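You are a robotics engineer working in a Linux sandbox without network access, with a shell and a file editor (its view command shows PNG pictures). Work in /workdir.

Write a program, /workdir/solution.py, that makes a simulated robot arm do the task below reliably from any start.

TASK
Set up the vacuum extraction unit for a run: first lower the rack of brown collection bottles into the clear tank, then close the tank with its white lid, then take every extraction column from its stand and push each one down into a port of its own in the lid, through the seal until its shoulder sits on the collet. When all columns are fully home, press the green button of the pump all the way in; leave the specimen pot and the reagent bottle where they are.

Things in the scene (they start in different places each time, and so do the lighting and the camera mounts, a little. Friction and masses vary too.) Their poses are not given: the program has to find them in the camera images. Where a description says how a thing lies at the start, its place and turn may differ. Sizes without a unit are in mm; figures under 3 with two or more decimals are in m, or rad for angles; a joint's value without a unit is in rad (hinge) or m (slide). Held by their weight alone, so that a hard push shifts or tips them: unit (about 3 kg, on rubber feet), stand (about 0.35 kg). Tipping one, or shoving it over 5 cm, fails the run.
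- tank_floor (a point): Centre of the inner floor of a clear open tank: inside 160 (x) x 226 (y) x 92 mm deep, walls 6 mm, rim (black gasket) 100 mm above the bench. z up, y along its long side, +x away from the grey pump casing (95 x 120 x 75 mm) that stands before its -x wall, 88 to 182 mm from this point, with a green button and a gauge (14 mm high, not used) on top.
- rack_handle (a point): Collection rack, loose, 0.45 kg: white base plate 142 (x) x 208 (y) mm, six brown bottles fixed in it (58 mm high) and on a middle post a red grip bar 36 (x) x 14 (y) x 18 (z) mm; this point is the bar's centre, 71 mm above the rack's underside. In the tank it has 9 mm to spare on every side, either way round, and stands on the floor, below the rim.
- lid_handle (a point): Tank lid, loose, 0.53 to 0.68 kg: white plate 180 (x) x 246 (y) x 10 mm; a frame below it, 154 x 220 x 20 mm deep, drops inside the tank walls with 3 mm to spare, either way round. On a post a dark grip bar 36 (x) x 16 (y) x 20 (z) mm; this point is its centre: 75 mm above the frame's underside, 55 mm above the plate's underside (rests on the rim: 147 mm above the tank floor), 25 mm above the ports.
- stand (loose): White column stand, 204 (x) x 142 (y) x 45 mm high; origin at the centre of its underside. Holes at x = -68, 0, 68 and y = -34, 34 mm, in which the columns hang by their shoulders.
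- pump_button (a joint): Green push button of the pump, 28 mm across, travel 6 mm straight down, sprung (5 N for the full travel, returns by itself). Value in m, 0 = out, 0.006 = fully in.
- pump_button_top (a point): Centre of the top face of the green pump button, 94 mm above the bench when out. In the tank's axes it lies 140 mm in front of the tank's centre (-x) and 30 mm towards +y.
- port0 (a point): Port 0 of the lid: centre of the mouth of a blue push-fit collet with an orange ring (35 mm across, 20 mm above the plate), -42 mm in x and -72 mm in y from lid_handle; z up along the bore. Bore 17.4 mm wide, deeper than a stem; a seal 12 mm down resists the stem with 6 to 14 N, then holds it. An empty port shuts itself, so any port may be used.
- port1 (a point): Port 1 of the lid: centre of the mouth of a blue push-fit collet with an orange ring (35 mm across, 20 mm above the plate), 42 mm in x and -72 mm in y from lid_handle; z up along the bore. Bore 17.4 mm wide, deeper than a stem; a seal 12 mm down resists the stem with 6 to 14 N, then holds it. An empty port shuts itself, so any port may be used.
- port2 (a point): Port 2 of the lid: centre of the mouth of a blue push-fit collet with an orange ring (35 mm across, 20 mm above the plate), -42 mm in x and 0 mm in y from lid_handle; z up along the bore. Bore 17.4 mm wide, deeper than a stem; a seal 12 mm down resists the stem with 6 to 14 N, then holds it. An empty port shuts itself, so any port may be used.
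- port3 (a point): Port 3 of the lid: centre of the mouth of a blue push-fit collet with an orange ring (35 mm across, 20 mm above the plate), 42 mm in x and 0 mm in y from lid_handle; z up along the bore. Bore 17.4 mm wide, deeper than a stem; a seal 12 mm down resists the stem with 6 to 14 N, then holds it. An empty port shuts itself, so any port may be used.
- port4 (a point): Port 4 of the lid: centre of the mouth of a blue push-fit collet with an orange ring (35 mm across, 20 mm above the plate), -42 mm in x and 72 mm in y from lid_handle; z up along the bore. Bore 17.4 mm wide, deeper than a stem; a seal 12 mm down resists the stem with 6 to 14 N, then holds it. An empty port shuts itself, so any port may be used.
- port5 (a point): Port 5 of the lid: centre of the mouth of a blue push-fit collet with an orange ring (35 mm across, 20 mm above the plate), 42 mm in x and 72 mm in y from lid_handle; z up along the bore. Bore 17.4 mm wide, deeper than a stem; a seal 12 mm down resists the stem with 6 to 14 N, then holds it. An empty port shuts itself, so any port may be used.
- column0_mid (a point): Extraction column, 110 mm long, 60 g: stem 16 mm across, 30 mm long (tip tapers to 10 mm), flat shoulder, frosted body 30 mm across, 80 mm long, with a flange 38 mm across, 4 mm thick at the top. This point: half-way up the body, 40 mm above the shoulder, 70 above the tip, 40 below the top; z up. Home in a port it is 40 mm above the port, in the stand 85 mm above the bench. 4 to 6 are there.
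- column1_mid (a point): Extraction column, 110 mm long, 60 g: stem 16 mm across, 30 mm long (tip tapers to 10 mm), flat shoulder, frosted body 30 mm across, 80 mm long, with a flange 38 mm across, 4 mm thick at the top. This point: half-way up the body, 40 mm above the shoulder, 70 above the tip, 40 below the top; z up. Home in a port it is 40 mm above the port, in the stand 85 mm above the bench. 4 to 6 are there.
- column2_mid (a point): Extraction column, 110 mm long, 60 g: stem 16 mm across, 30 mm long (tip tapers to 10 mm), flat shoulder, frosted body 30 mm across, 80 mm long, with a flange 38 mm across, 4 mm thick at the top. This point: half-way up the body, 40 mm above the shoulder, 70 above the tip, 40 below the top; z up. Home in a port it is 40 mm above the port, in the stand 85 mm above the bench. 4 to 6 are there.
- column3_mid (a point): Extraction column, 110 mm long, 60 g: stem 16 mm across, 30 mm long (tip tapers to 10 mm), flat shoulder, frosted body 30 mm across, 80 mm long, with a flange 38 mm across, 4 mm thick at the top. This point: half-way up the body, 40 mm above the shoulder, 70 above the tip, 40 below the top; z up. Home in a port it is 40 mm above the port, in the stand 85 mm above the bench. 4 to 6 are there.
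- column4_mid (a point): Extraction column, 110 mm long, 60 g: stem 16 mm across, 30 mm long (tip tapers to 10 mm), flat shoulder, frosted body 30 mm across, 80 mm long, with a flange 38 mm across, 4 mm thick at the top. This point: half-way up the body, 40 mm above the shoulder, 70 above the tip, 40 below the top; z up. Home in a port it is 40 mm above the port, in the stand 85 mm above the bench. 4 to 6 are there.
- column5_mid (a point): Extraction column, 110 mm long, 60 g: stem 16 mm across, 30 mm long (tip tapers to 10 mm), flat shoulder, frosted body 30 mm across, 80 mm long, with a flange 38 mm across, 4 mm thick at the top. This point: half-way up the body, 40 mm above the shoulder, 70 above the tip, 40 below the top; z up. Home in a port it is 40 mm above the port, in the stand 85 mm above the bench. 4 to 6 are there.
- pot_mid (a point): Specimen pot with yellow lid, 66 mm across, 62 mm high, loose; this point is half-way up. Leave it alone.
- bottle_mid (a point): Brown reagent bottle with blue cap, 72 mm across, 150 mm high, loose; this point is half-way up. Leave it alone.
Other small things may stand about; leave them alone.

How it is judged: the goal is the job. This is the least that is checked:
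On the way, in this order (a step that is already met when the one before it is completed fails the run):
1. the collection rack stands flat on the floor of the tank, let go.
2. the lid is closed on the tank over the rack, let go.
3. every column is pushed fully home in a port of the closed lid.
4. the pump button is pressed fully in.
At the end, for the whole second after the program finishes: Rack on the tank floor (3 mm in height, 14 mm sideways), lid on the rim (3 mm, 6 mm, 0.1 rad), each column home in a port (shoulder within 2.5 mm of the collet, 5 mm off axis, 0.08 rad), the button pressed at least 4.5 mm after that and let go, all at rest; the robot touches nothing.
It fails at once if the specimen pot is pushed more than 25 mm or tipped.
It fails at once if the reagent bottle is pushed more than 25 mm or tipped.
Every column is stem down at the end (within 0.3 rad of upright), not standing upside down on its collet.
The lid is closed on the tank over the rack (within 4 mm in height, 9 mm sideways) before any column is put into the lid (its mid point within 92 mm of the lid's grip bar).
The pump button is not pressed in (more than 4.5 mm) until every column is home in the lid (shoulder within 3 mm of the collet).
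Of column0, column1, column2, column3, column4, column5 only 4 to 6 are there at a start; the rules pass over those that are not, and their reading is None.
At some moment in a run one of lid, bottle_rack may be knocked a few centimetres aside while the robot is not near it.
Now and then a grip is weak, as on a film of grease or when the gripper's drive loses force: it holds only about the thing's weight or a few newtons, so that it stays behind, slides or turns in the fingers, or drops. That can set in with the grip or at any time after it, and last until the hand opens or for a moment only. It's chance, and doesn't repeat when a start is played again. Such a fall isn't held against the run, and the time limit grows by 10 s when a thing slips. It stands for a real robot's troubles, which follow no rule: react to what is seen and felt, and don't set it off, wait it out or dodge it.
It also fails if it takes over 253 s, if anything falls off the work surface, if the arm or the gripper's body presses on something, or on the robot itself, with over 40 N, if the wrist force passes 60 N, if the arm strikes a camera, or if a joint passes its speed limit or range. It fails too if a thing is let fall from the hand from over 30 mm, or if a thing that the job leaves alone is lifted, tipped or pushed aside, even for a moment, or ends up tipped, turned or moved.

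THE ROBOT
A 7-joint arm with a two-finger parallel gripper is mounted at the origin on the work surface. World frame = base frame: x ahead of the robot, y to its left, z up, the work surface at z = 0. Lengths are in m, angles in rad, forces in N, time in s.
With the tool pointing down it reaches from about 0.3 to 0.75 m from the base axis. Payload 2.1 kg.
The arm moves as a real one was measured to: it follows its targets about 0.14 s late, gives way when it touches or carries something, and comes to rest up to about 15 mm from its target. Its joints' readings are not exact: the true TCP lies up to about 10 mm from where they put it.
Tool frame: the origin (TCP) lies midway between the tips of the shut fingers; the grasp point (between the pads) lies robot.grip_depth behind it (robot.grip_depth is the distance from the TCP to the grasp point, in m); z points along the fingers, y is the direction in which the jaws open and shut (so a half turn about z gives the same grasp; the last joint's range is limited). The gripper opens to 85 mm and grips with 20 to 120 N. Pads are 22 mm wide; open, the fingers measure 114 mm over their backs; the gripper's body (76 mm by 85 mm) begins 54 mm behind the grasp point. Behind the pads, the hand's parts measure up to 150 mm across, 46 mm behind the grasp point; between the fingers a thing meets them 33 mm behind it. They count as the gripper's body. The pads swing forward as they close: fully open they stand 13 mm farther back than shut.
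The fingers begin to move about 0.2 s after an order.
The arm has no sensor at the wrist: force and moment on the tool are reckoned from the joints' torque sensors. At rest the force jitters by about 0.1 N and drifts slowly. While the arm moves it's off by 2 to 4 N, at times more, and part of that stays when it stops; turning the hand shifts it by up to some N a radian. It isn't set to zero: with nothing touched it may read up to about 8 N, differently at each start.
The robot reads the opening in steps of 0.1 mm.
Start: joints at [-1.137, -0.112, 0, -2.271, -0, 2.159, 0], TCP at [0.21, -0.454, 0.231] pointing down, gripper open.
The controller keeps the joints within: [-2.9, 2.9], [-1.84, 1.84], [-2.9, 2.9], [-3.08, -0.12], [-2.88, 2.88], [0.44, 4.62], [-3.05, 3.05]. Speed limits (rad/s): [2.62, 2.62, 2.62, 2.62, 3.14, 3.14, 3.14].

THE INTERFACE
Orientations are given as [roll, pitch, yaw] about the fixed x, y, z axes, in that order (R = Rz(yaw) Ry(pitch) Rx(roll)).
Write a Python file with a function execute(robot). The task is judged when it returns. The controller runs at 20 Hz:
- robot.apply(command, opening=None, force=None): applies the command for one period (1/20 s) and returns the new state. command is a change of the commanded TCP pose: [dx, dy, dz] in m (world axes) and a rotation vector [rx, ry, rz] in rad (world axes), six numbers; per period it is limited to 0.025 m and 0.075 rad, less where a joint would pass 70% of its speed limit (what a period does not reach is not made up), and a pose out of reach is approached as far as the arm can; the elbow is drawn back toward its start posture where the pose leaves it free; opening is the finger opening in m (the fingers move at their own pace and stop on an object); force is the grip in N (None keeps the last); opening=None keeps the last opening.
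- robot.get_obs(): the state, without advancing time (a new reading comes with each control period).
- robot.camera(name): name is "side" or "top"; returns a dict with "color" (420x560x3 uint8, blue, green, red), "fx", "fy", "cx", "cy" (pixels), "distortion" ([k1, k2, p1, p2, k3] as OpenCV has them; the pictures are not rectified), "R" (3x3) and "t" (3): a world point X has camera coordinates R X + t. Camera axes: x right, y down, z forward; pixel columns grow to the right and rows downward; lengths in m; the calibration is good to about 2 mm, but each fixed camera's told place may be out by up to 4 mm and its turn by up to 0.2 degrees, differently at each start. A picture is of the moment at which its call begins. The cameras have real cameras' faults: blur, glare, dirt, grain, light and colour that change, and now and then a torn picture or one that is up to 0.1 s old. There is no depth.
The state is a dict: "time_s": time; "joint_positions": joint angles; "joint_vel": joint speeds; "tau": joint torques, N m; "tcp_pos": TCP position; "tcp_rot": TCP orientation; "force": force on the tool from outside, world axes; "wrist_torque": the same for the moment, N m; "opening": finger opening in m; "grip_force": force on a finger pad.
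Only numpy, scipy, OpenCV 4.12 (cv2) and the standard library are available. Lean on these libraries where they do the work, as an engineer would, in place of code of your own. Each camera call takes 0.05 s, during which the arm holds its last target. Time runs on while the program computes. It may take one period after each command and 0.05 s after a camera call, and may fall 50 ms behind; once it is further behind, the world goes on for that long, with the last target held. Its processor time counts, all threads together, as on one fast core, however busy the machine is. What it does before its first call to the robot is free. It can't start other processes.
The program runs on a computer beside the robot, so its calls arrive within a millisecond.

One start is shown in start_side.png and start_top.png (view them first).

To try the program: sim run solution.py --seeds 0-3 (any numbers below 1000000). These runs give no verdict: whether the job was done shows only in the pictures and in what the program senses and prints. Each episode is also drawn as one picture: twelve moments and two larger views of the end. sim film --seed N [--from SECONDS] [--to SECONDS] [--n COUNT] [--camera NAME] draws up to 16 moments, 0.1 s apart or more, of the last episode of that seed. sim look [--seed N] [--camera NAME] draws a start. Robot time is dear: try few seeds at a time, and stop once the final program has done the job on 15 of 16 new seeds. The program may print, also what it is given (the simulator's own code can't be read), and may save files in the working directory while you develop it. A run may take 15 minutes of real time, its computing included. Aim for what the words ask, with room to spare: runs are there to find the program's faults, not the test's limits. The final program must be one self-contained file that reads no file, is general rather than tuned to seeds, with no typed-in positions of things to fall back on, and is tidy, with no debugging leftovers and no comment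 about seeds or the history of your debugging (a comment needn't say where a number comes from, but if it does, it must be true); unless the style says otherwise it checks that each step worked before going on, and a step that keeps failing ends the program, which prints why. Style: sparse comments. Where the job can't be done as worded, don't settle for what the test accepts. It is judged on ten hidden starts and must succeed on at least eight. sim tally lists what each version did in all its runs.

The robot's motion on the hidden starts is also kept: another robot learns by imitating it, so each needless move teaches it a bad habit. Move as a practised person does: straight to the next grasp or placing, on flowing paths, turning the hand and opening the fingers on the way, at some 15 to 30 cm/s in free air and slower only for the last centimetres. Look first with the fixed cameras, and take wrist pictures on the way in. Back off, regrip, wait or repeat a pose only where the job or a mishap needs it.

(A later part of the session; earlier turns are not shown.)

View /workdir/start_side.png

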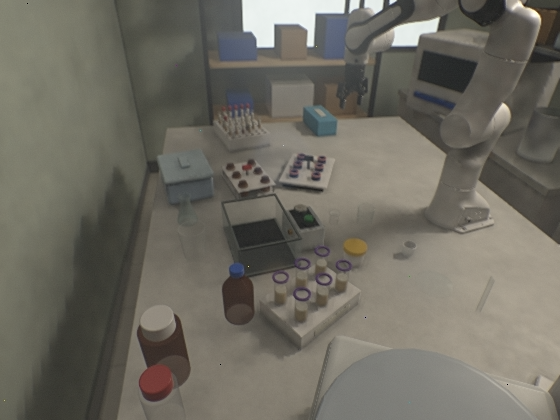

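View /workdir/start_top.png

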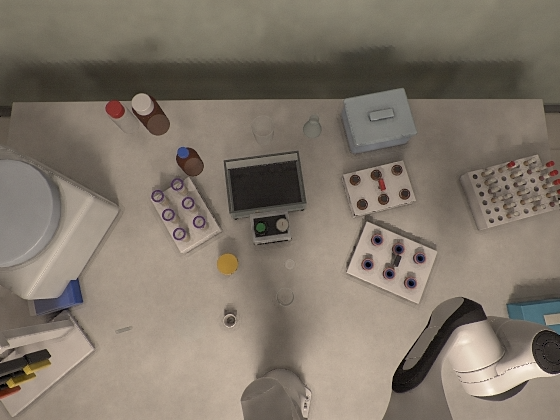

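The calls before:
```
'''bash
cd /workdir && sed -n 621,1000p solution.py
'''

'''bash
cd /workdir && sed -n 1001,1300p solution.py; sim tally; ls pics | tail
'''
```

```text
        arc += COLLAR_TOP * UP

        def measure(X, outward):
            uv = view.project(place(T, X))
            normal = unit(view.project(place(T, X + 1e-3 * outward)) - uv)
            offset, contrast = view.edges(uv, normal, 4)
            middle = np.median(offset)
            good = (abs(offset - middle) < .6) & (contrast > .08)
            return (offset[good].mean() if good.sum() >= 4 else np.nan), normal.mean(0)
        right, across = measure(depths + COLLAR_RADIUS * side, side)
        left, _ = measure(depths - COLLAR_RADIUS * side, -side)
        top, upward = measure(arc, -UP)
        if not abs(right + left) < 1:
            return
        keep = np.isfinite([right, top])
        points, normals = np.array([depths.mean(0), arc[3]]), np.array([across, upward])
        seen = view.project(place(T, points)) + normals * [[(right - left) / 2], [top]]

        def miss():
            X = place(self.frames(view.obs)[-1], points + [0 * UP, self['marks'][3] * UP])
            return ((view.project(X, self[view.name]) - seen) * normals).sum(1)[keep]
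        self.update(miss, ['joints', 'marks', view.name], (self.pixel_noise(view, .25) * np.array([1, 1.6]))[keep])


class Arm:
    """A lead pose runs along straight legs; the arm follows its moving average, which rounds the corners."""

    def __init__(self, robot, scene):
        self.robot, self.scene = robot, scene
        self.obs = robot.get_obs()
        self.command = hand_of(frames(self.obs['joint_positions']))
        self.opening = self.grip = None
        self.load, self.unloaded = 0., None
        self.trim, self.firm = np.zeros(6), np.ones(6)
        self.lifts = [self.obs['force'][2]] * 8
        self.halt()

    @property
    def here(self):
        return self.scene.hand(self.obs)

    @property
    def time(self):
        return self.obs['time_s']

    @property
    def speed(self):
        return np.linalg.norm(gap(self.aim, self.due)[:3]) * LAG / (2 * (1 - LAG) * TICK)

    @property
    def lift(self):
        """Upward force on the tool, lightly smoothed."""
        return np.mean(self.lifts[-2:])

    def halt(self):
        self.lead = self.aim = self.half = self.due = self.here
        self.trail = [self.lead] * len(SMOOTH)
        self.error = np.zeros(6)

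    def brake(self):
        self.lead = moved(self.aim, gap(self.aim, self.half))
        self.trail = [self.lead] * len(SMOOTH)

    def toward(self, goal, speed):
        d = gap(goal, self.lead)
        ticks = max(np.linalg.norm(d[:3]) / speed, np.linalg.norm(d[3:]) / TURN) / TICK
        self.lead = moved(self.lead, d / max(ticks, 1))
        return ticks <= 1

    def advance(self):
        self.trail = self.trail[1:] + [self.lead]
        mean = np.tensordot(SMOOTH, self.trail, 1)
        U, _, Vt = np.linalg.svd(mean[:3, :3])
        self.aim = pose(mean[:3, 3], U @ Vt)
        self.half = moved(self.half, LAG * gap(self.aim, self.half))
        self.due = moved(self.due, LAG * gap(self.half, self.due))

    def picture(self, camera):
        obs = self.robot.get_obs()
        view = View(camera, [self.robot.camera(camera)], obs)
        self.advance()
        self.obs = self.robot.get_obs()
        return view

    def tick(self):
        """One period of PID tracking, with the joints' friction and the load fed forward through the springs."""
        q, here = self.obs['joint_positions'], self.here
        error = gap(self.due, here)
        self.advance()
        F = frames(q)
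        J, Jf = jacobian(F, TOOL), jacobian(F, FLANGE)
        inverse = np.linalg.pinv(J)
        pace = gap(self.aim, self.half) * LAG / (1 - LAG) / TICK
        elbow = -.8 * q[2] * (np.eye(7) - inverse @ J)[2]
        rate = inverse @ (pace + 4.5 * error * self.firm) + elbow
        load = self.load if self.unloaded is None else .7 * min(self.unloaded - self.lift, 0)
        torque = .85 * FRICTION * np.tanh(rate / .018) + J[2] * (SAG + load)
        spring = Jf.T * FLANGE_SPRING @ Jf + np.diag(JOINT_SPRING)
        calm = 1 / (1 + (np.linalg.norm(pace[:3]) / .08) ** 2)
        self.trim += 4.5 * TICK * error * self.firm * calm / (1 + (np.linalg.norm(pace[:2]) / .025) ** 2)
        self.trim = self.trim.clip(-np.array([.015, .015, .03, .06, .06, .06]), [.015, .015, .02, .06, .06, .06])
        feedback = (.5 + .5 * calm) * (1.2 * error + .07 * (error - self.error) / TICK)
        offset = J @ np.linalg.solve(spring, torque) + feedback + self.trim
        self.error = error
        step = gap(moved(hand_of(F), gap(self.aim, here) + offset), self.command)
        step /= max(1, np.linalg.norm(step[:3]) / .024, np.linalg.norm(step[3:]) / .072, abs(inverse @ step).max() / .08)
        self.command = moved(self.command, step)
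        self.obs = self.robot.apply(step, self.opening, self.grip)
        self.lifts = self.lifts[1:] + [self.obs['force'][2]]


class Job:
    def __init__(self, robot):
        self.robot = robot
        self.scene = Scene()
        self.arm = Arm(robot, self.scene)
        self.start = self.arm.here
        self.watch, self.doubt = [], False
        self.last_look, self.side_looks = 0., 0
        self.width, self.rest = 0., None
        self.columns, self.port_of, self.home, self.lying = [], {}, set(), set()
        self.first_views, self.free_spot = None, None

    def say(self, text):
        print(f'{self.arm.time:6.1f} s  {text}')

    # Looking

    def still_views(self):
        shots = [[self.robot.camera(c) for c in ('top', 'side')] for _ in range(3)]
        self.arm.obs = self.robot.get_obs()
        views = [View(c, s, self.arm.obs) for c, s in zip(('top', 'side'), zip(*shots))]
        for view in views:
            view.correct(self.scene[view.name])
        return views

    def survey(self):
        scene = self.scene
        for _ in range(3):
            top, side = self.first_views = self.still_views()
            tank, flanges = find_tank(top), find_flanges(top, IN_STAND)
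            grids = {name: find_grid(top, name, 0) for name in HANDLE}
            if tank is not None and 4 <= len(flanges) <= 6 and min(score for score, _ in grids.values()) > 2.8:
                break
        else:
            raise Failure('cannot make out the tank, the rack, the lid and 4 to 6 columns')
        scene.set('tank', tank, [.01, .01, .0003, .001, .001, .05])
        for name, (_, T) in grids.items():
            scene.set(name, gap(T), [.01, .01, .0003, .002, .002, .05])
        for i, p in enumerate(flanges):
            self.columns.append(f'column{i}')
            scene.set(f'column{i}', gap(pose(p)), [.01, .01, .0004, .006, .006, .001])
        for view, reach in ((top, 3), (side, 5), (side, 2.5)):
            for name in ['tank', *self.columns, *HANDLE]:
                scene.see(view, name, reach)
            if reach < 5:
                scene.see_rim(view)
        scene.see_wrist(side)
        self.free_spot = min((scene[name][:2] for name in HANDLE), key=np.linalg.norm)
        self.arm.obs = self.robot.get_obs()
        self.arm.halt()

    def other_columns(self, name):
        return [self.scene.pose(c) for c in self.columns if c != name and c not in self.lying]

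    def port(self, index):
        return place(self.scene.pose('lid'), PORTS[index])

    def follow_knock(self, view, name):
        scene = self.scene
        old, marks = scene.pose(name), FEATURES[name][1]
        score, new = find_grid(view, name, 0, old[:2, 3])
        was = view.sample(view.evidence(name, place(old, marks[0] * UP), 60), old[None], marks)[0]
        if score > max(2.1, was + 1.2):
            self.say(f'the {name} has moved')
            turns = np.round((yaw_of(old) - yaw_of(new)) / np.pi)
            scene.set(name, np.r_[new[:3, 3], 0, 0, yaw_of(new) + turns * np.pi], [.004, .004, .0003, .002, .002, .04])
            scene.see(view, name, 3)
        return score > 2.1

    def check_grip(self, view):
        """Follow a slide or turn in the fingers once two pictures in a row show it."""
        scene, name = self.scene, self.scene.held
        slid = None if name in HANDLE and scene.see(view, name) else scene.slid(view, self.other_columns(name))
        if slid is not None and self.doubt:
            self.say(f'{name} has slipped in the fingers')
            scene.set(name, gap(slid), [.002, .0003, .002, .003, .015, .003])
            if name in HANDLE:
                scene.see(view, name, 3)
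        self.doubt = slid is not None and not self.doubt

    def look(self, camera):
        scene, arm = self.scene, self.arm
        view = arm.picture(camera)
        view.correct(scene[camera])
        if arm.speed < .085:
            scene.see_wrist(view)
        for name in self.watch:
            if name == scene.held:
                if camera == 'side' and name not in self.lying:
                    self.check_grip(view)
            elif not scene.see(view, name, 4 if name in self.port_of else 2.5, self.port_of.values() if name == 'lid' else ()):
                if name in HANDLE and abs(scene[name][2]) < .003:
                    self.follow_knock(view, name)
        self.last_look, self.doubt = arm.time, self.doubt and scene.held is not None
        self.side_looks = self.side_looks + 1 if camera == 'side' else 0

    # Moving

    def step(self, look):
        arm, held = self.arm, self.scene.held
        if look and arm.speed < (.085 if held else .14) and arm.time - self.last_look > .12:
            self.look('top' if self.side_looks >= (3 if held else 1) and not self.doubt else 'side')
        else:
            arm.tick()
        if np.linalg.norm(arm.obs['force']) > 38:
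            raise Failure('the hand has run into something')
        if held and arm.obs['opening'] < .55 * self.width:
            raise Mishap('lost from the fingers')

    def go(self, goal, speed=FAST, look=False, stop=None):
        """Run the lead pose to goal(); False if stop() cut that short."""
        while not (stop and stop()):
            there = self.arm.toward(goal(), speed)
            self.step(look)
            if there:
                return True
        return False

    def stay(self, goal, until, limit, look=False):
        end = self.arm.time + limit
        while not until():
            if self.arm.time > end:
                return False
            self.arm.toward(goal(), .08)
            self.step(look)
        return True

    def settle(self):
        self.stay(lambda: self.arm.lead, lambda: np.linalg.norm(gap(self.arm.lead, self.arm.here)[:3]) < .002, 1.2)

    def rise(self, z, speed=.22, stop=None):
        goal = at_height(self.arm.lead, max(z, self.arm.lead[2, 3]))
        return self.go(lambda: goal, speed, stop=stop)

    def cross_to(self, goal):
        """A long move; the half-way pose makes the hand turn the way that the last joint allows."""
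        lead = self.arm.lead
        halfway = level((lead[:3, 3] + goal[:3, 3]) / 2, (yaw_of(lead) + yaw_of(goal)) / 2)
        self.go(lambda: halfway)
        self.go(lambda: goal)

    def line_up(self, goal, tolerance):
        def there():
            d = gap(goal(), self.arm.here)
            return np.linalg.norm(d[:2]) < tolerance and np.linalg.norm(d[3:]) < .015 and not self.doubt
        self.stay(goal, there, 2., True)
        self.doubt = False

    def feel(self, legs, limit):
        """Go along (goal, speed) legs until the upward force has grown by limit(); True if it did."""
        arm = self.arm
        free, trim = np.mean(arm.lifts), arm.trim.copy()

        def met():
            return arm.lift - free > limit()
        if all(self.go(goal, speed, stop=met) for goal, speed in legs):
            self.stay(lambda: arm.lead, met, 1.2)
        touched = met()
        arm.halt()
        arm.trim = trim
        return touched

    def carrying(self, target):
        """Hand pose that puts the held thing at target."""
        return target @ np.linalg.inv(unpack(self.scene[self.scene.held]))

    def weak(self):
        return self.arm.obs['grip_force'] < .4 * self.arm.grip

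    # Gripping

    def reach(self, goal, hover, opening):
        arm = self.arm
        arm.opening = opening

        def above(dz):
            return lambda: goal() @ pose(dz * UP)
        if arm.lead[2, 3] > .27 > above(hover)()[2, 3]:
            self.go(lambda: at_height(above(hover)(), .27))
        self.go(above(hover))
        self.side_looks, self.doubt = 0, True
        free = np.median(arm.lifts)

        def blocked():
            return arm.lift - free > 9
        if self.go(above(.035), .12, True, blocked):
            self.line_up(above(.035), .005)
        self.go(goal, .075, True, blocked)
        self.stay(goal, lambda: blocked() or np.linalg.norm(gap(goal(), arm.here)[:3]) < .005, 1.5, True)
        if blocked() or np.linalg.norm(gap(goal(), arm.here)[:3]) > .008:
            arm.halt()
            raise Mishap('the fingers cannot get to it')

    def close(self, name, goal, grip, width, force):
        arm = self.arm
        self.watch = [n for n in self.watch if n != name]
        arm.opening, arm.grip, self.width = 0., force, width
        self.stay(lambda: goal, lambda: arm.obs['grip_force'] > .5 * force or arm.obs['opening'] < .5 * width, 1., True)
        arm.tick()
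        if abs(arm.obs['opening'] - width + .002) > .004 or self.weak():
            raise Mishap('no firm grip')
        self.rest = self.scene[name]
        self.scene.attach(name, arm.obs, grip)
        arm.load = WEIGHT[kind_of(name)]
        self.watch = [name]

    def release(self, opening):
        arm = self.arm
        self.watch, self.doubt = [n for n in self.watch if n != self.scene.held], False
        if self.scene.held:
            self.scene.detach(arm.obs)
        arm.opening, arm.load = opening, 0.
        self.stay(lambda: arm.lead, lambda: arm.obs['opening'] > opening - .012, 1.2, True)
        arm.firm[:] = 1

    def lift_off(self, z):
        """Lift the held thing; if the grip goes weak on the way, set it down again."""
        arm, rest = self.arm, self.arm.lead
        if self.rise(z, stop=self.weak):
            return
        arm.brake()
        self.feel([(lambda: at_height(rest, rest[2, 3] - .005), .06)], lambda: arm.load + 4)
        if self.scene.held in HANDLE or arm.here[2, 3] - rest[2, 3] < STEM - .006:
            raise Mishap('the grip went weak')
        self.rise(z)

    # The steps

    def seated(self, name):
        d = np.linalg.inv(self.scene.pose('tank')) @ self.scene.pose(name, self.arm.obs)
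        return abs(d[2, 3] - SEAT[name]) < .006 and abs(d[:2, 3]).max() < .015 and d[2, 2] > np.cos(.06)

    def put_in_tank(self, name):
        scene, arm = self.scene, self.arm
        turns = [scene.pose(name) @ level(0, a) for a in (0, np.pi)]
        turn = min(turns, key=lambda T: abs(gap(T, arm.lead)[5]) + 1.2 * abs(gap(T, scene.pose('tank'))[5]))
        scene.x[scene.part[name]] = gap(turn)
        self.watch = [name] if name == 'rack' else ['rack', name]

        def handle():
            return scene.pose(name) @ pose((HANDLE[name] - self.robot.grip_depth) * UP)

        def over(z, aside=(0, 0)):
            return lambda: self.carrying(scene.pose('tank') @ pose([*aside, z]))
        self.reach(handle, .085, .055)
        tilt = np.arccos(min(scene.pose(name)[2, 2], 1))
        self.close(name, handle(), HANDLE[name] * UP, WIDTH[name], 90)
        self.lift_off(max(over(.14)()[2, 3], arm.lead[2, 3] + .03) + .13 * tilt)
        self.go(lambda: at_height(over(.14)(), arm.lead[2, 3]))
        for aside in np.array([[0, 0], [0, 0], [0, 1], [0, -1], [1, 0], [-1, 0]]) * (.007 if name == 'rack' else .0035):
            self.go(over(.107, aside), .045, True)
            self.line_up(over(.107, aside), .003 if name == 'rack' else .001)
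            legs = [(over(.09, aside), .05), (over(SEAT[name] + .02, aside), .13)] if name == 'rack' else []
            touched = self.feel(legs + [(over(SEAT[name] - .006, aside), .04)], lambda: WEIGHT[name] + 1)
            for _ in range(4):
                if not self.seated(name):
                    self.look('side')
            if touched and (self.seated(name) or name == 'rack' and scene.pose(name, arm.obs)[2, 3] < .04):
                break
            self.say(f'the {name} does not go down into the tank')
            self.rise(over(.125)()[2, 3], .08)
        else:
            raise Failure(f'the {name} keeps catching on the tank')
        self.watch = ['lid']
        self.release(.05)
        scene.loosen(name, np.r_[0, 0, scene[name][2:5] - [SEAT[name], 0, 0], 0])
        scene.update(lambda: scene[name][2:5] - [SEAT[name], 0, 0], [name], [.0005, .002, .002])
        self.rise(.145 if name == 'rack' else .2)
```

```text
    def next_port(self):
        """Rows are filled from the far side, so that no column has to pass over another."""
        stand = np.mean([self.scene[c][:3] for c in self.columns if c not in self.port_of], 0)
        free = sorted(set(range(6)) - set(self.port_of.values()),
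                      key=lambda i: (self.port(i // 2 * 2)[1], -np.linalg.norm(self.port(i) - stand)))
        return free[-(len(self.columns) - len(self.port_of))]

    def carry_height(self, port):
        """Height of the tip above the port for the way there."""
        way = np.linspace(self.arm.lead[:2, 3], self.port(port)[:2], 30)
        passes = [np.linalg.norm(way - self.port(i)[:2], axis=1).min() for i in self.port_of.values()]
        return .105 if min(passes, default=1) < .05 else .044

    def unsettle_lid(self):
        """The lid can slide within its play; returns the things that show where it is."""
        self.scene.shake(['lid', *self.port_of], .0015)
        self.scene.loosen('lid', .003 * np.eye(6)[5])
        return ['lid', *list(self.port_of)[-3:]]

    def take_upright(self, name):
        scene = self.scene

        def flange():
            return level(scene[name][:3] - self.robot.grip_depth * UP, yaw_of(scene.pose('lid')))
        self.watch = [name] if name in self.port_of else [name, *self.unsettle_lid()]
        self.reach(flange, .08, .06)
        self.close(name, flange(), 0 * UP, WIDTH['column'], 30)

    def roomiest_grip(self, name):
        """Hand pose, grip point and side of the flange for a fallen column, keeping clear of what stands around."""
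        scene, T = self.scene, self.scene.pose(name)
        posts = np.array(find_bystanders(self.first_views[0])
                         + [(*C[:2, 3], .019, C[2, 3] + .002) for C in self.other_columns(name)]
                         + [(*self.port(i)[:2], .0175, self.port(i)[2]) for i in range(6)]
                         + [(*scene['lid'][:2], .018, SEAT['lid'] + .085)])
        to_tank = np.linalg.inv(scene.pose('tank'))
        heading, bearing = np.arctan2(T[1, 2], T[0, 2]), np.arctan2(T[1, 3], T[0, 3])
        yaw = bearing + (heading - bearing + np.pi / 2) % np.pi - np.pi / 2
        options = []
        for along, roll, pitch in itertools.product((0, -.012, .012, -.023, .022), (0, -.17, .17), (0, -.25, .25, -.5, .5)):
            grip = MIDDLE + along * UP
            hand = stack([place(T, grip)], [[roll, pitch, yaw]])[0] @ pose((.02 * abs(roll) - .009) * UP)
            X = place(hand, HAND)
            aside = np.linalg.norm(X[:, None, :2] - posts[:, :2], axis=2) - posts[:, 2]
            room = np.maximum(aside, X[:, 2:] - posts[:, 3]).min()
            for centre, half in UNIT_BOXES:
                room = min(room, (abs(place(to_tank, X) - centre) - half).max(1).min())
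            options.append((min(room, .012) - .1 * abs(along) - .008 * abs(roll) - .005 * abs(pitch), room, hand, grip))
        _, room, hand, grip = max(options, key=lambda option: option[0])
        self.say(f'room {room:.4f} {grip} {Rotation.from_matrix(hand[:3, :3]).as_euler("xyz").round(2)}')
        if room < -.008:
            raise Failure(f'{name} lies where the hand cannot get at it')
        return hand, grip, np.sign(np.cos(heading - yaw))

    def take_lying(self, name):
        """Lay a fallen column down in the open and take it there at 45 degrees. Returns the hand's yaw for the port."""
        scene, arm = self.scene, self.arm
        goal, grip, side = self.roomiest_grip(name)
        self.watch = []
        self.cross_to(at_height(goal @ pose(.14 * UP), .29))
        self.reach(lambda: goal, .14, .046)
        self.close(name, goal, grip, BODY, 40)
        clear = arm.lead @ pose(.14 * UP)
        self.go(lambda: clear, .15)
        self.rise(.27)
        yaw = np.arctan2(*self.free_spot[::-1]) - side * np.pi / 2
        slope = np.array([0, side * (np.pi / 2 - .05), 0])
        lying = level([*self.free_spot, .017], yaw) @ pose(0, rot(slope)) @ pose(-MIDDLE)

        def over(dz):
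            return lambda: moved(self.carrying(lying), np.r_[dz * UP, 0, 0, 0])
        self.cross_to(over(.25)())
        self.go(over(.02), .2)
        self.settle()
        if not self.feel([(over(-.01), .025)], lambda: 3):
            raise Failure('no bench under the fallen column')
        scene.loosen(name, [0, 0, .004, 0, 0, 0])
        scene.update(lambda: place(scene.pose(name, arm.obs), MIDDLE)[2:] - .017, [name, 'joints'], .0005)
        self.release(.05)
        middle = place(scene.pose(name), MIDDLE)
        scene.set(name, gap(level(middle, yaw) @ pose(0, rot(slope)) @ pose(-MIDDLE)), np.full(6, .001))
        goal = level(middle, yaw) @ pose(0, rot([0, side * np.pi / 4, 0])) @ pose(-.008 * UP)
        self.go(lambda: goal, .05)
        self.stay(lambda: goal, lambda: np.linalg.norm(gap(goal, arm.here)[3:]) < .01, 2.)
        self.close(name, goal, MIDDLE, BODY, 50)
        self.rise(.12)
        return yaw_of(scene.pose('lid')) - side * np.pi / 2

    def plug(self, name):
        scene, arm = self.scene, self.arm
        standing = name in self.port_of
        port = self.port_of[name] if standing else self.next_port()
        yaw, aside = yaw_of(scene.pose('lid')), np.zeros(3)

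        def over(dz):
            return lambda: self.carrying(level(self.port(port) + aside + dz * UP, yaw) @ pose(-TIP))

        def depth():
            return over(0)()[2, 3] - arm.here[2, 3]
        if name in self.lying:
            yaw, height = self.take_lying(name), .11
            self.go(lambda: pose([*arm.lead[:2, 3], over(height)()[2, 3]], over(0)()[:3, :3]))
        else:
            self.take_upright(name)
            height = self.carry_height(port)
            if not standing:
                self.lift_off(over(height)()[2, 3])
        if not standing:
            self.go(over(height))
            if height > .05:
                self.go(over(.044), .12)
        beyond = .007 if standing or name in self.lying else .0045
        for attempt, step in enumerate([(0, 0), (0, 0), (1, 0), (-1, 0), (0, 1), (0, -1), (2, 0), (-2, 0)]):
            aside = rot(yaw * UP) @ [*step, 0] * .0045
            if not standing:
                self.go(over(.004), .045, True)
                self.line_up(over(.004), .001)
            arm.firm, arm.unloaded = np.array([.35, .35, 1, .5, .5, 1]), np.mean(arm.lifts)
            firm = self.feel([(over(-max(.008, depth())), .035), (over(-STEM - beyond), .05)],
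                             lambda: PUSH if depth() > .005 or attempt == 1 else 7)
            arm.unloaded = None
            self.say(f'{name} depth {depth():.4f} {firm} {gap(over(-.03)(), arm.here).round(4)}')
            if depth() > .008 or standing:
                break
            self.say(f'{name} has missed the port')
            arm.firm[:] = 1
            self.rise(over(.02 if attempt else .1)()[2, 3], .12)
            if not attempt:
                self.settle()
                self.watch = [name, *self.unsettle_lid()]
                for _ in range(4):
                    self.look('side')
                self.watch = [name]
                self.go(over(.03), .12)
        else:
            raise Failure(f'{name} keeps missing the port')
        sure = firm and abs(depth() - STEM) < .003 and not aside.any() and name not in self.lying
        self.let_go_in_port(name, port, firm, sure)

    def let_go_in_port(self, name, port, firm, sure):
        scene, arm = self.scene, self.arm
        if sure:
            scene.update(lambda: place(scene.pose(name, arm.obs), SHOULDER) - self.port(port), [name, 'joints', 'lid'], .001)
        self.release(.046 if name in self.lying else .058)
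        self.port_of[name] = port
        if name in self.lying:
            self.lying.remove(name)
            back = arm.lead @ pose(.06 * UP)
            self.go(lambda: back, .12)
            self.rise(.28)
            self.go(lambda: level([*self.port(port)[:2], .28], yaw_of(scene.pose('lid'))))
        if sure:
            self.stand_in_port(name, 0, .0005, .03)
            self.rise(.245)
        elif self.inspect(name):
            firm = firm and (place(scene.pose(name), SHOULDER) - self.port(port))[2] < .006
        if firm:
            self.home.add(name)
        else:
            self.say(f'{name} is not home yet')

    def stand_in_port(self, name, proud, height_sigma, tilt_sigma):
        scene, port = self.scene, self.port_of[name]
        scene.set(name, gap(pose(self.port(port) - SHOULDER + proud * UP)), [.02, .02, height_sigma, .025, tilt_sigma, .001])
        scene.update(lambda: (place(scene.pose(name), SHOULDER) - self.port(port))[:2], [name, 'lid'], .0007)

    def inspect(self, name):
        """Rise clear of a column in a port and measure how it stands."""
        self.rise(.278)
        self.settle()
        for _ in range(3):
            self.stand_in_port(name, .008, .012, .1)
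            if self.scene.see(self.arm.picture('side'), name, 6, lenience=.2):
                return True
        return False

    def press_button(self):
        scene, arm = self.scene, self.arm

        def over(dz):
            return lambda: scene.pose('tank') @ pose(BUTTON + dz * UP)
        self.watch = ['tank']
        self.go(over(.15))
        arm.opening = 0.
        self.go(over(.035), .18)
        self.go(over(.008), .06, True)
        pressed = self.feel([(over(-.012), .03)], lambda: 11)
        travel = over(0)()[2, 3] - arm.here[2, 3]
        self.rise(BUTTON[2] + .06, .15)
        self.settle()
        if not pressed or not .002 < travel < .011:
            self.say('the button did not go in to its stop')
            return False
        return True

    # Finding a thing again

    def recover(self, name):
        scene, arm = self.scene, self.arm
        arm.brake()
        arm.unloaded = None
        rest = self.rest if scene.held else scene[name]
        scene.held, self.watch = None, []
        self.release(.055)
        scene.set(name, rest, [.003, .003, .0004, .002, .002, .03])
        if name in self.port_of:
            if self.inspect(name):
                return
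            del self.port_of[name]
        elif name not in self.lying and np.linalg.norm(arm.lead[:2, 3] - rest[:2]) < .03 and rest[2] < IN_STAND + .003:
            self.rise(rest[2] + (.14 if name in HANDLE else .06))
            self.settle()
            for _ in range(3):
                view = arm.picture('side')
                if scene.see(view, name, 3) or name in HANDLE and self.follow_knock(view, name) and scene.see(view, name):
                    return
        self.say(f'standing back to look for {name}')
        near = np.append(arm.lead[:2, 3], .05)
        self.rise(.28)
        self.cross_to(at_height(self.start, .28))
        self.settle()
        last = None
        for _ in range(10):
            views = self.still_views()
            found = self.find_large(name, views, near) if name in HANDLE else self.find_column(name, views)
            if found is not None and last is not None and np.linalg.norm(found - last) < .005:
                arm.obs = self.robot.get_obs()
                return
            last = found
        raise Failure(f'cannot find {name} at rest')

    def find_large(self, name, views, near):
        scene = self.scene
        scene.shake(['tank', *[n for n in HANDLE if self.seated(n)]], .002)
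        scene.loosen('tank', .01 * np.eye(6)[5])
        for view in views:
            scene.see(view, 'tank', 4)
            scene.see_rim(view)

        def confirmed(T):
            scene.set(name, gap(T), [.005, .005, .008, .06, .06, .04])
            return all([scene.see(view, name, 4) for view in views * 2][2:])
        score, T = find_grid(views[0], name, 0, near[:2])
        if score < 4.3 or not confirmed(T):
            score, T = find_tumbled(views, name, near)
            self.say(f'tumbled {score:.1f} {gap(T).round(3)}')
            if score < 7.5:
                return None
            if not confirmed(T):
                scene.set(name, gap(T), [.004, .004, .002, .03, .03, .03])
                scene.see(views[0], name, 3)
        for z in (0, SEAT[name]):
            if abs(scene[name][2] - z) < .005 and abs(scene[name][3:5]).max() < .04:
                scene.update(lambda: scene[name][2:5] - [z, 0, 0], [name], [.0004, .002, .002])
        return scene[name][:3]

    def find_column(self, name, views):
        scene, (top, side) = self.scene, views
        self.port_of.pop(name, None)
        self.lying.discard(name)
        for other in self.columns:
            if other != name and other not in self.port_of:
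                scene.loosen(other, [.003, .003, 0, 0, 0, 0])
                scene.see(top, other, 4)
        for other in self.unsettle_lid():
            scene.see(top, other, 3, self.port_of.values() if other == 'lid' else ())
        known = self.other_columns(name)
        for p in find_flanges(top, IN_STAND):
            if all(np.linalg.norm(top.project([p, T[:3, 3]]).T @ [1, -1]) > 6 for T in known):
                scene.set(name, gap(pose(p)), [.003, .003, .0005, .006, .006, .001])
                if scene.see(top, name) and scene.see(side, name, 2):
                    return scene[name][:3]
        free = set(range(6)) - set(self.port_of.values())
        for port in free:
            self.port_of[name] = port
            self.stand_in_port(name, .012, .012, .08)
            if scene.see(top, name, 4, lenience=.1) and scene.see(side, name, 5, lenience=.2):
                return scene[name][:3]
            del self.port_of[name]
        score, T = find_lying(views, self.first_views, known, [self.port(i) for i in range(6)])
        self.say(f'lying {score:.1f} {place(T, MIDDLE).round(4)} {T[:3, 2].round(3)}')
        if score < 3:
            return None
        self.lying.add(name)
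        scene.set(name, gap(T), np.full(6, .002))
        return place(T, MIDDLE)

    def next_step(self):
        for name in HANDLE:
            if not self.seated(name):
                return name
        left = [c for c in self.columns if c not in self.home]
        return min(left, key=lambda c: (c not in self.port_of, c not in self.lying, self.scene[c][1]), default='button')

    def run(self):
        self.survey()
        tries = collections.Counter()
        while True:
            name = self.next_step()
            tries[name] += 1
versions 1-2: 16 runs
version 3, dev/e1.py: 1 runs, on seeds 1; peak wrist force 13 N, highest fall 16 mm, largest shift of a thing to be left alone 118 mm
version 4, dev/cur.py: 1 runs, on seeds 1; peak wrist force 25 N, highest fall 0 mm, largest shift of a thing to be left alone 0 mm
version 5, dev/cur.py: 4 runs, on seeds 2-5; peak wrist force 21 N, highest fall 67 mm, largest shift of a thing to be left alone 0 mm
version 6, dev/cur.py: 4 runs, on seeds 6-9; peak wrist force 21 N, highest fall 0 mm, largest shift of a thing to be left alone 0 mm
version 7, dev/cur_11.py: 1 runs, on seeds 11; peak wrist force 21 N, highest fall 35 mm, largest shift of a thing to be left alone 0 mm
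version 8, dev/cur_10.py: 1 runs, on seeds 10; peak wrist force 21 N, highest fall 123 mm, largest shift of a thing to be left alone 22 mm
version 9, dev/cur_14.py: 1 runs, on seeds 14; peak wrist force 6 N, highest fall 24 mm, largest shift of a thing to be left alone 0 mm
version 10, dev/cur_13.py: 1 runs, on seeds 13; peak wrist force 13 N, highest fall 34 mm, largest shift of a thing to be left alone 0 mm
version 11, dev/cur_12.py: 1 runs, on seeds 12; peak wrist force 26 N, highest fall 88 mm, largest shift of a thing to be left alone 0 mm
version 12, dev/cur_13.py: 1 runs, on seeds 13; peak wrist force 13 N, highest fall 97 mm, largest shift of a thing to be left alone 2 mm
version 13, dev/cur_14.py: 1 runs, on seeds 14; peak wrist force 22 N, highest fall 153 mm, largest shift of a thing to be left alone 1 mm
version 14, dev/cur_12.py: 1 runs, on seeds 12; peak wrist force 25 N, highest fall 51 mm, largest shift of a thing to be left alone 15 mm
The program as it stands hasn't run.
film_32_14.png
film_33_12.png
film_34_13.png
look_1.png
look_2.png
look_3.png
look_4.png
look_5.png
look_6.png
part_0_10.png
```

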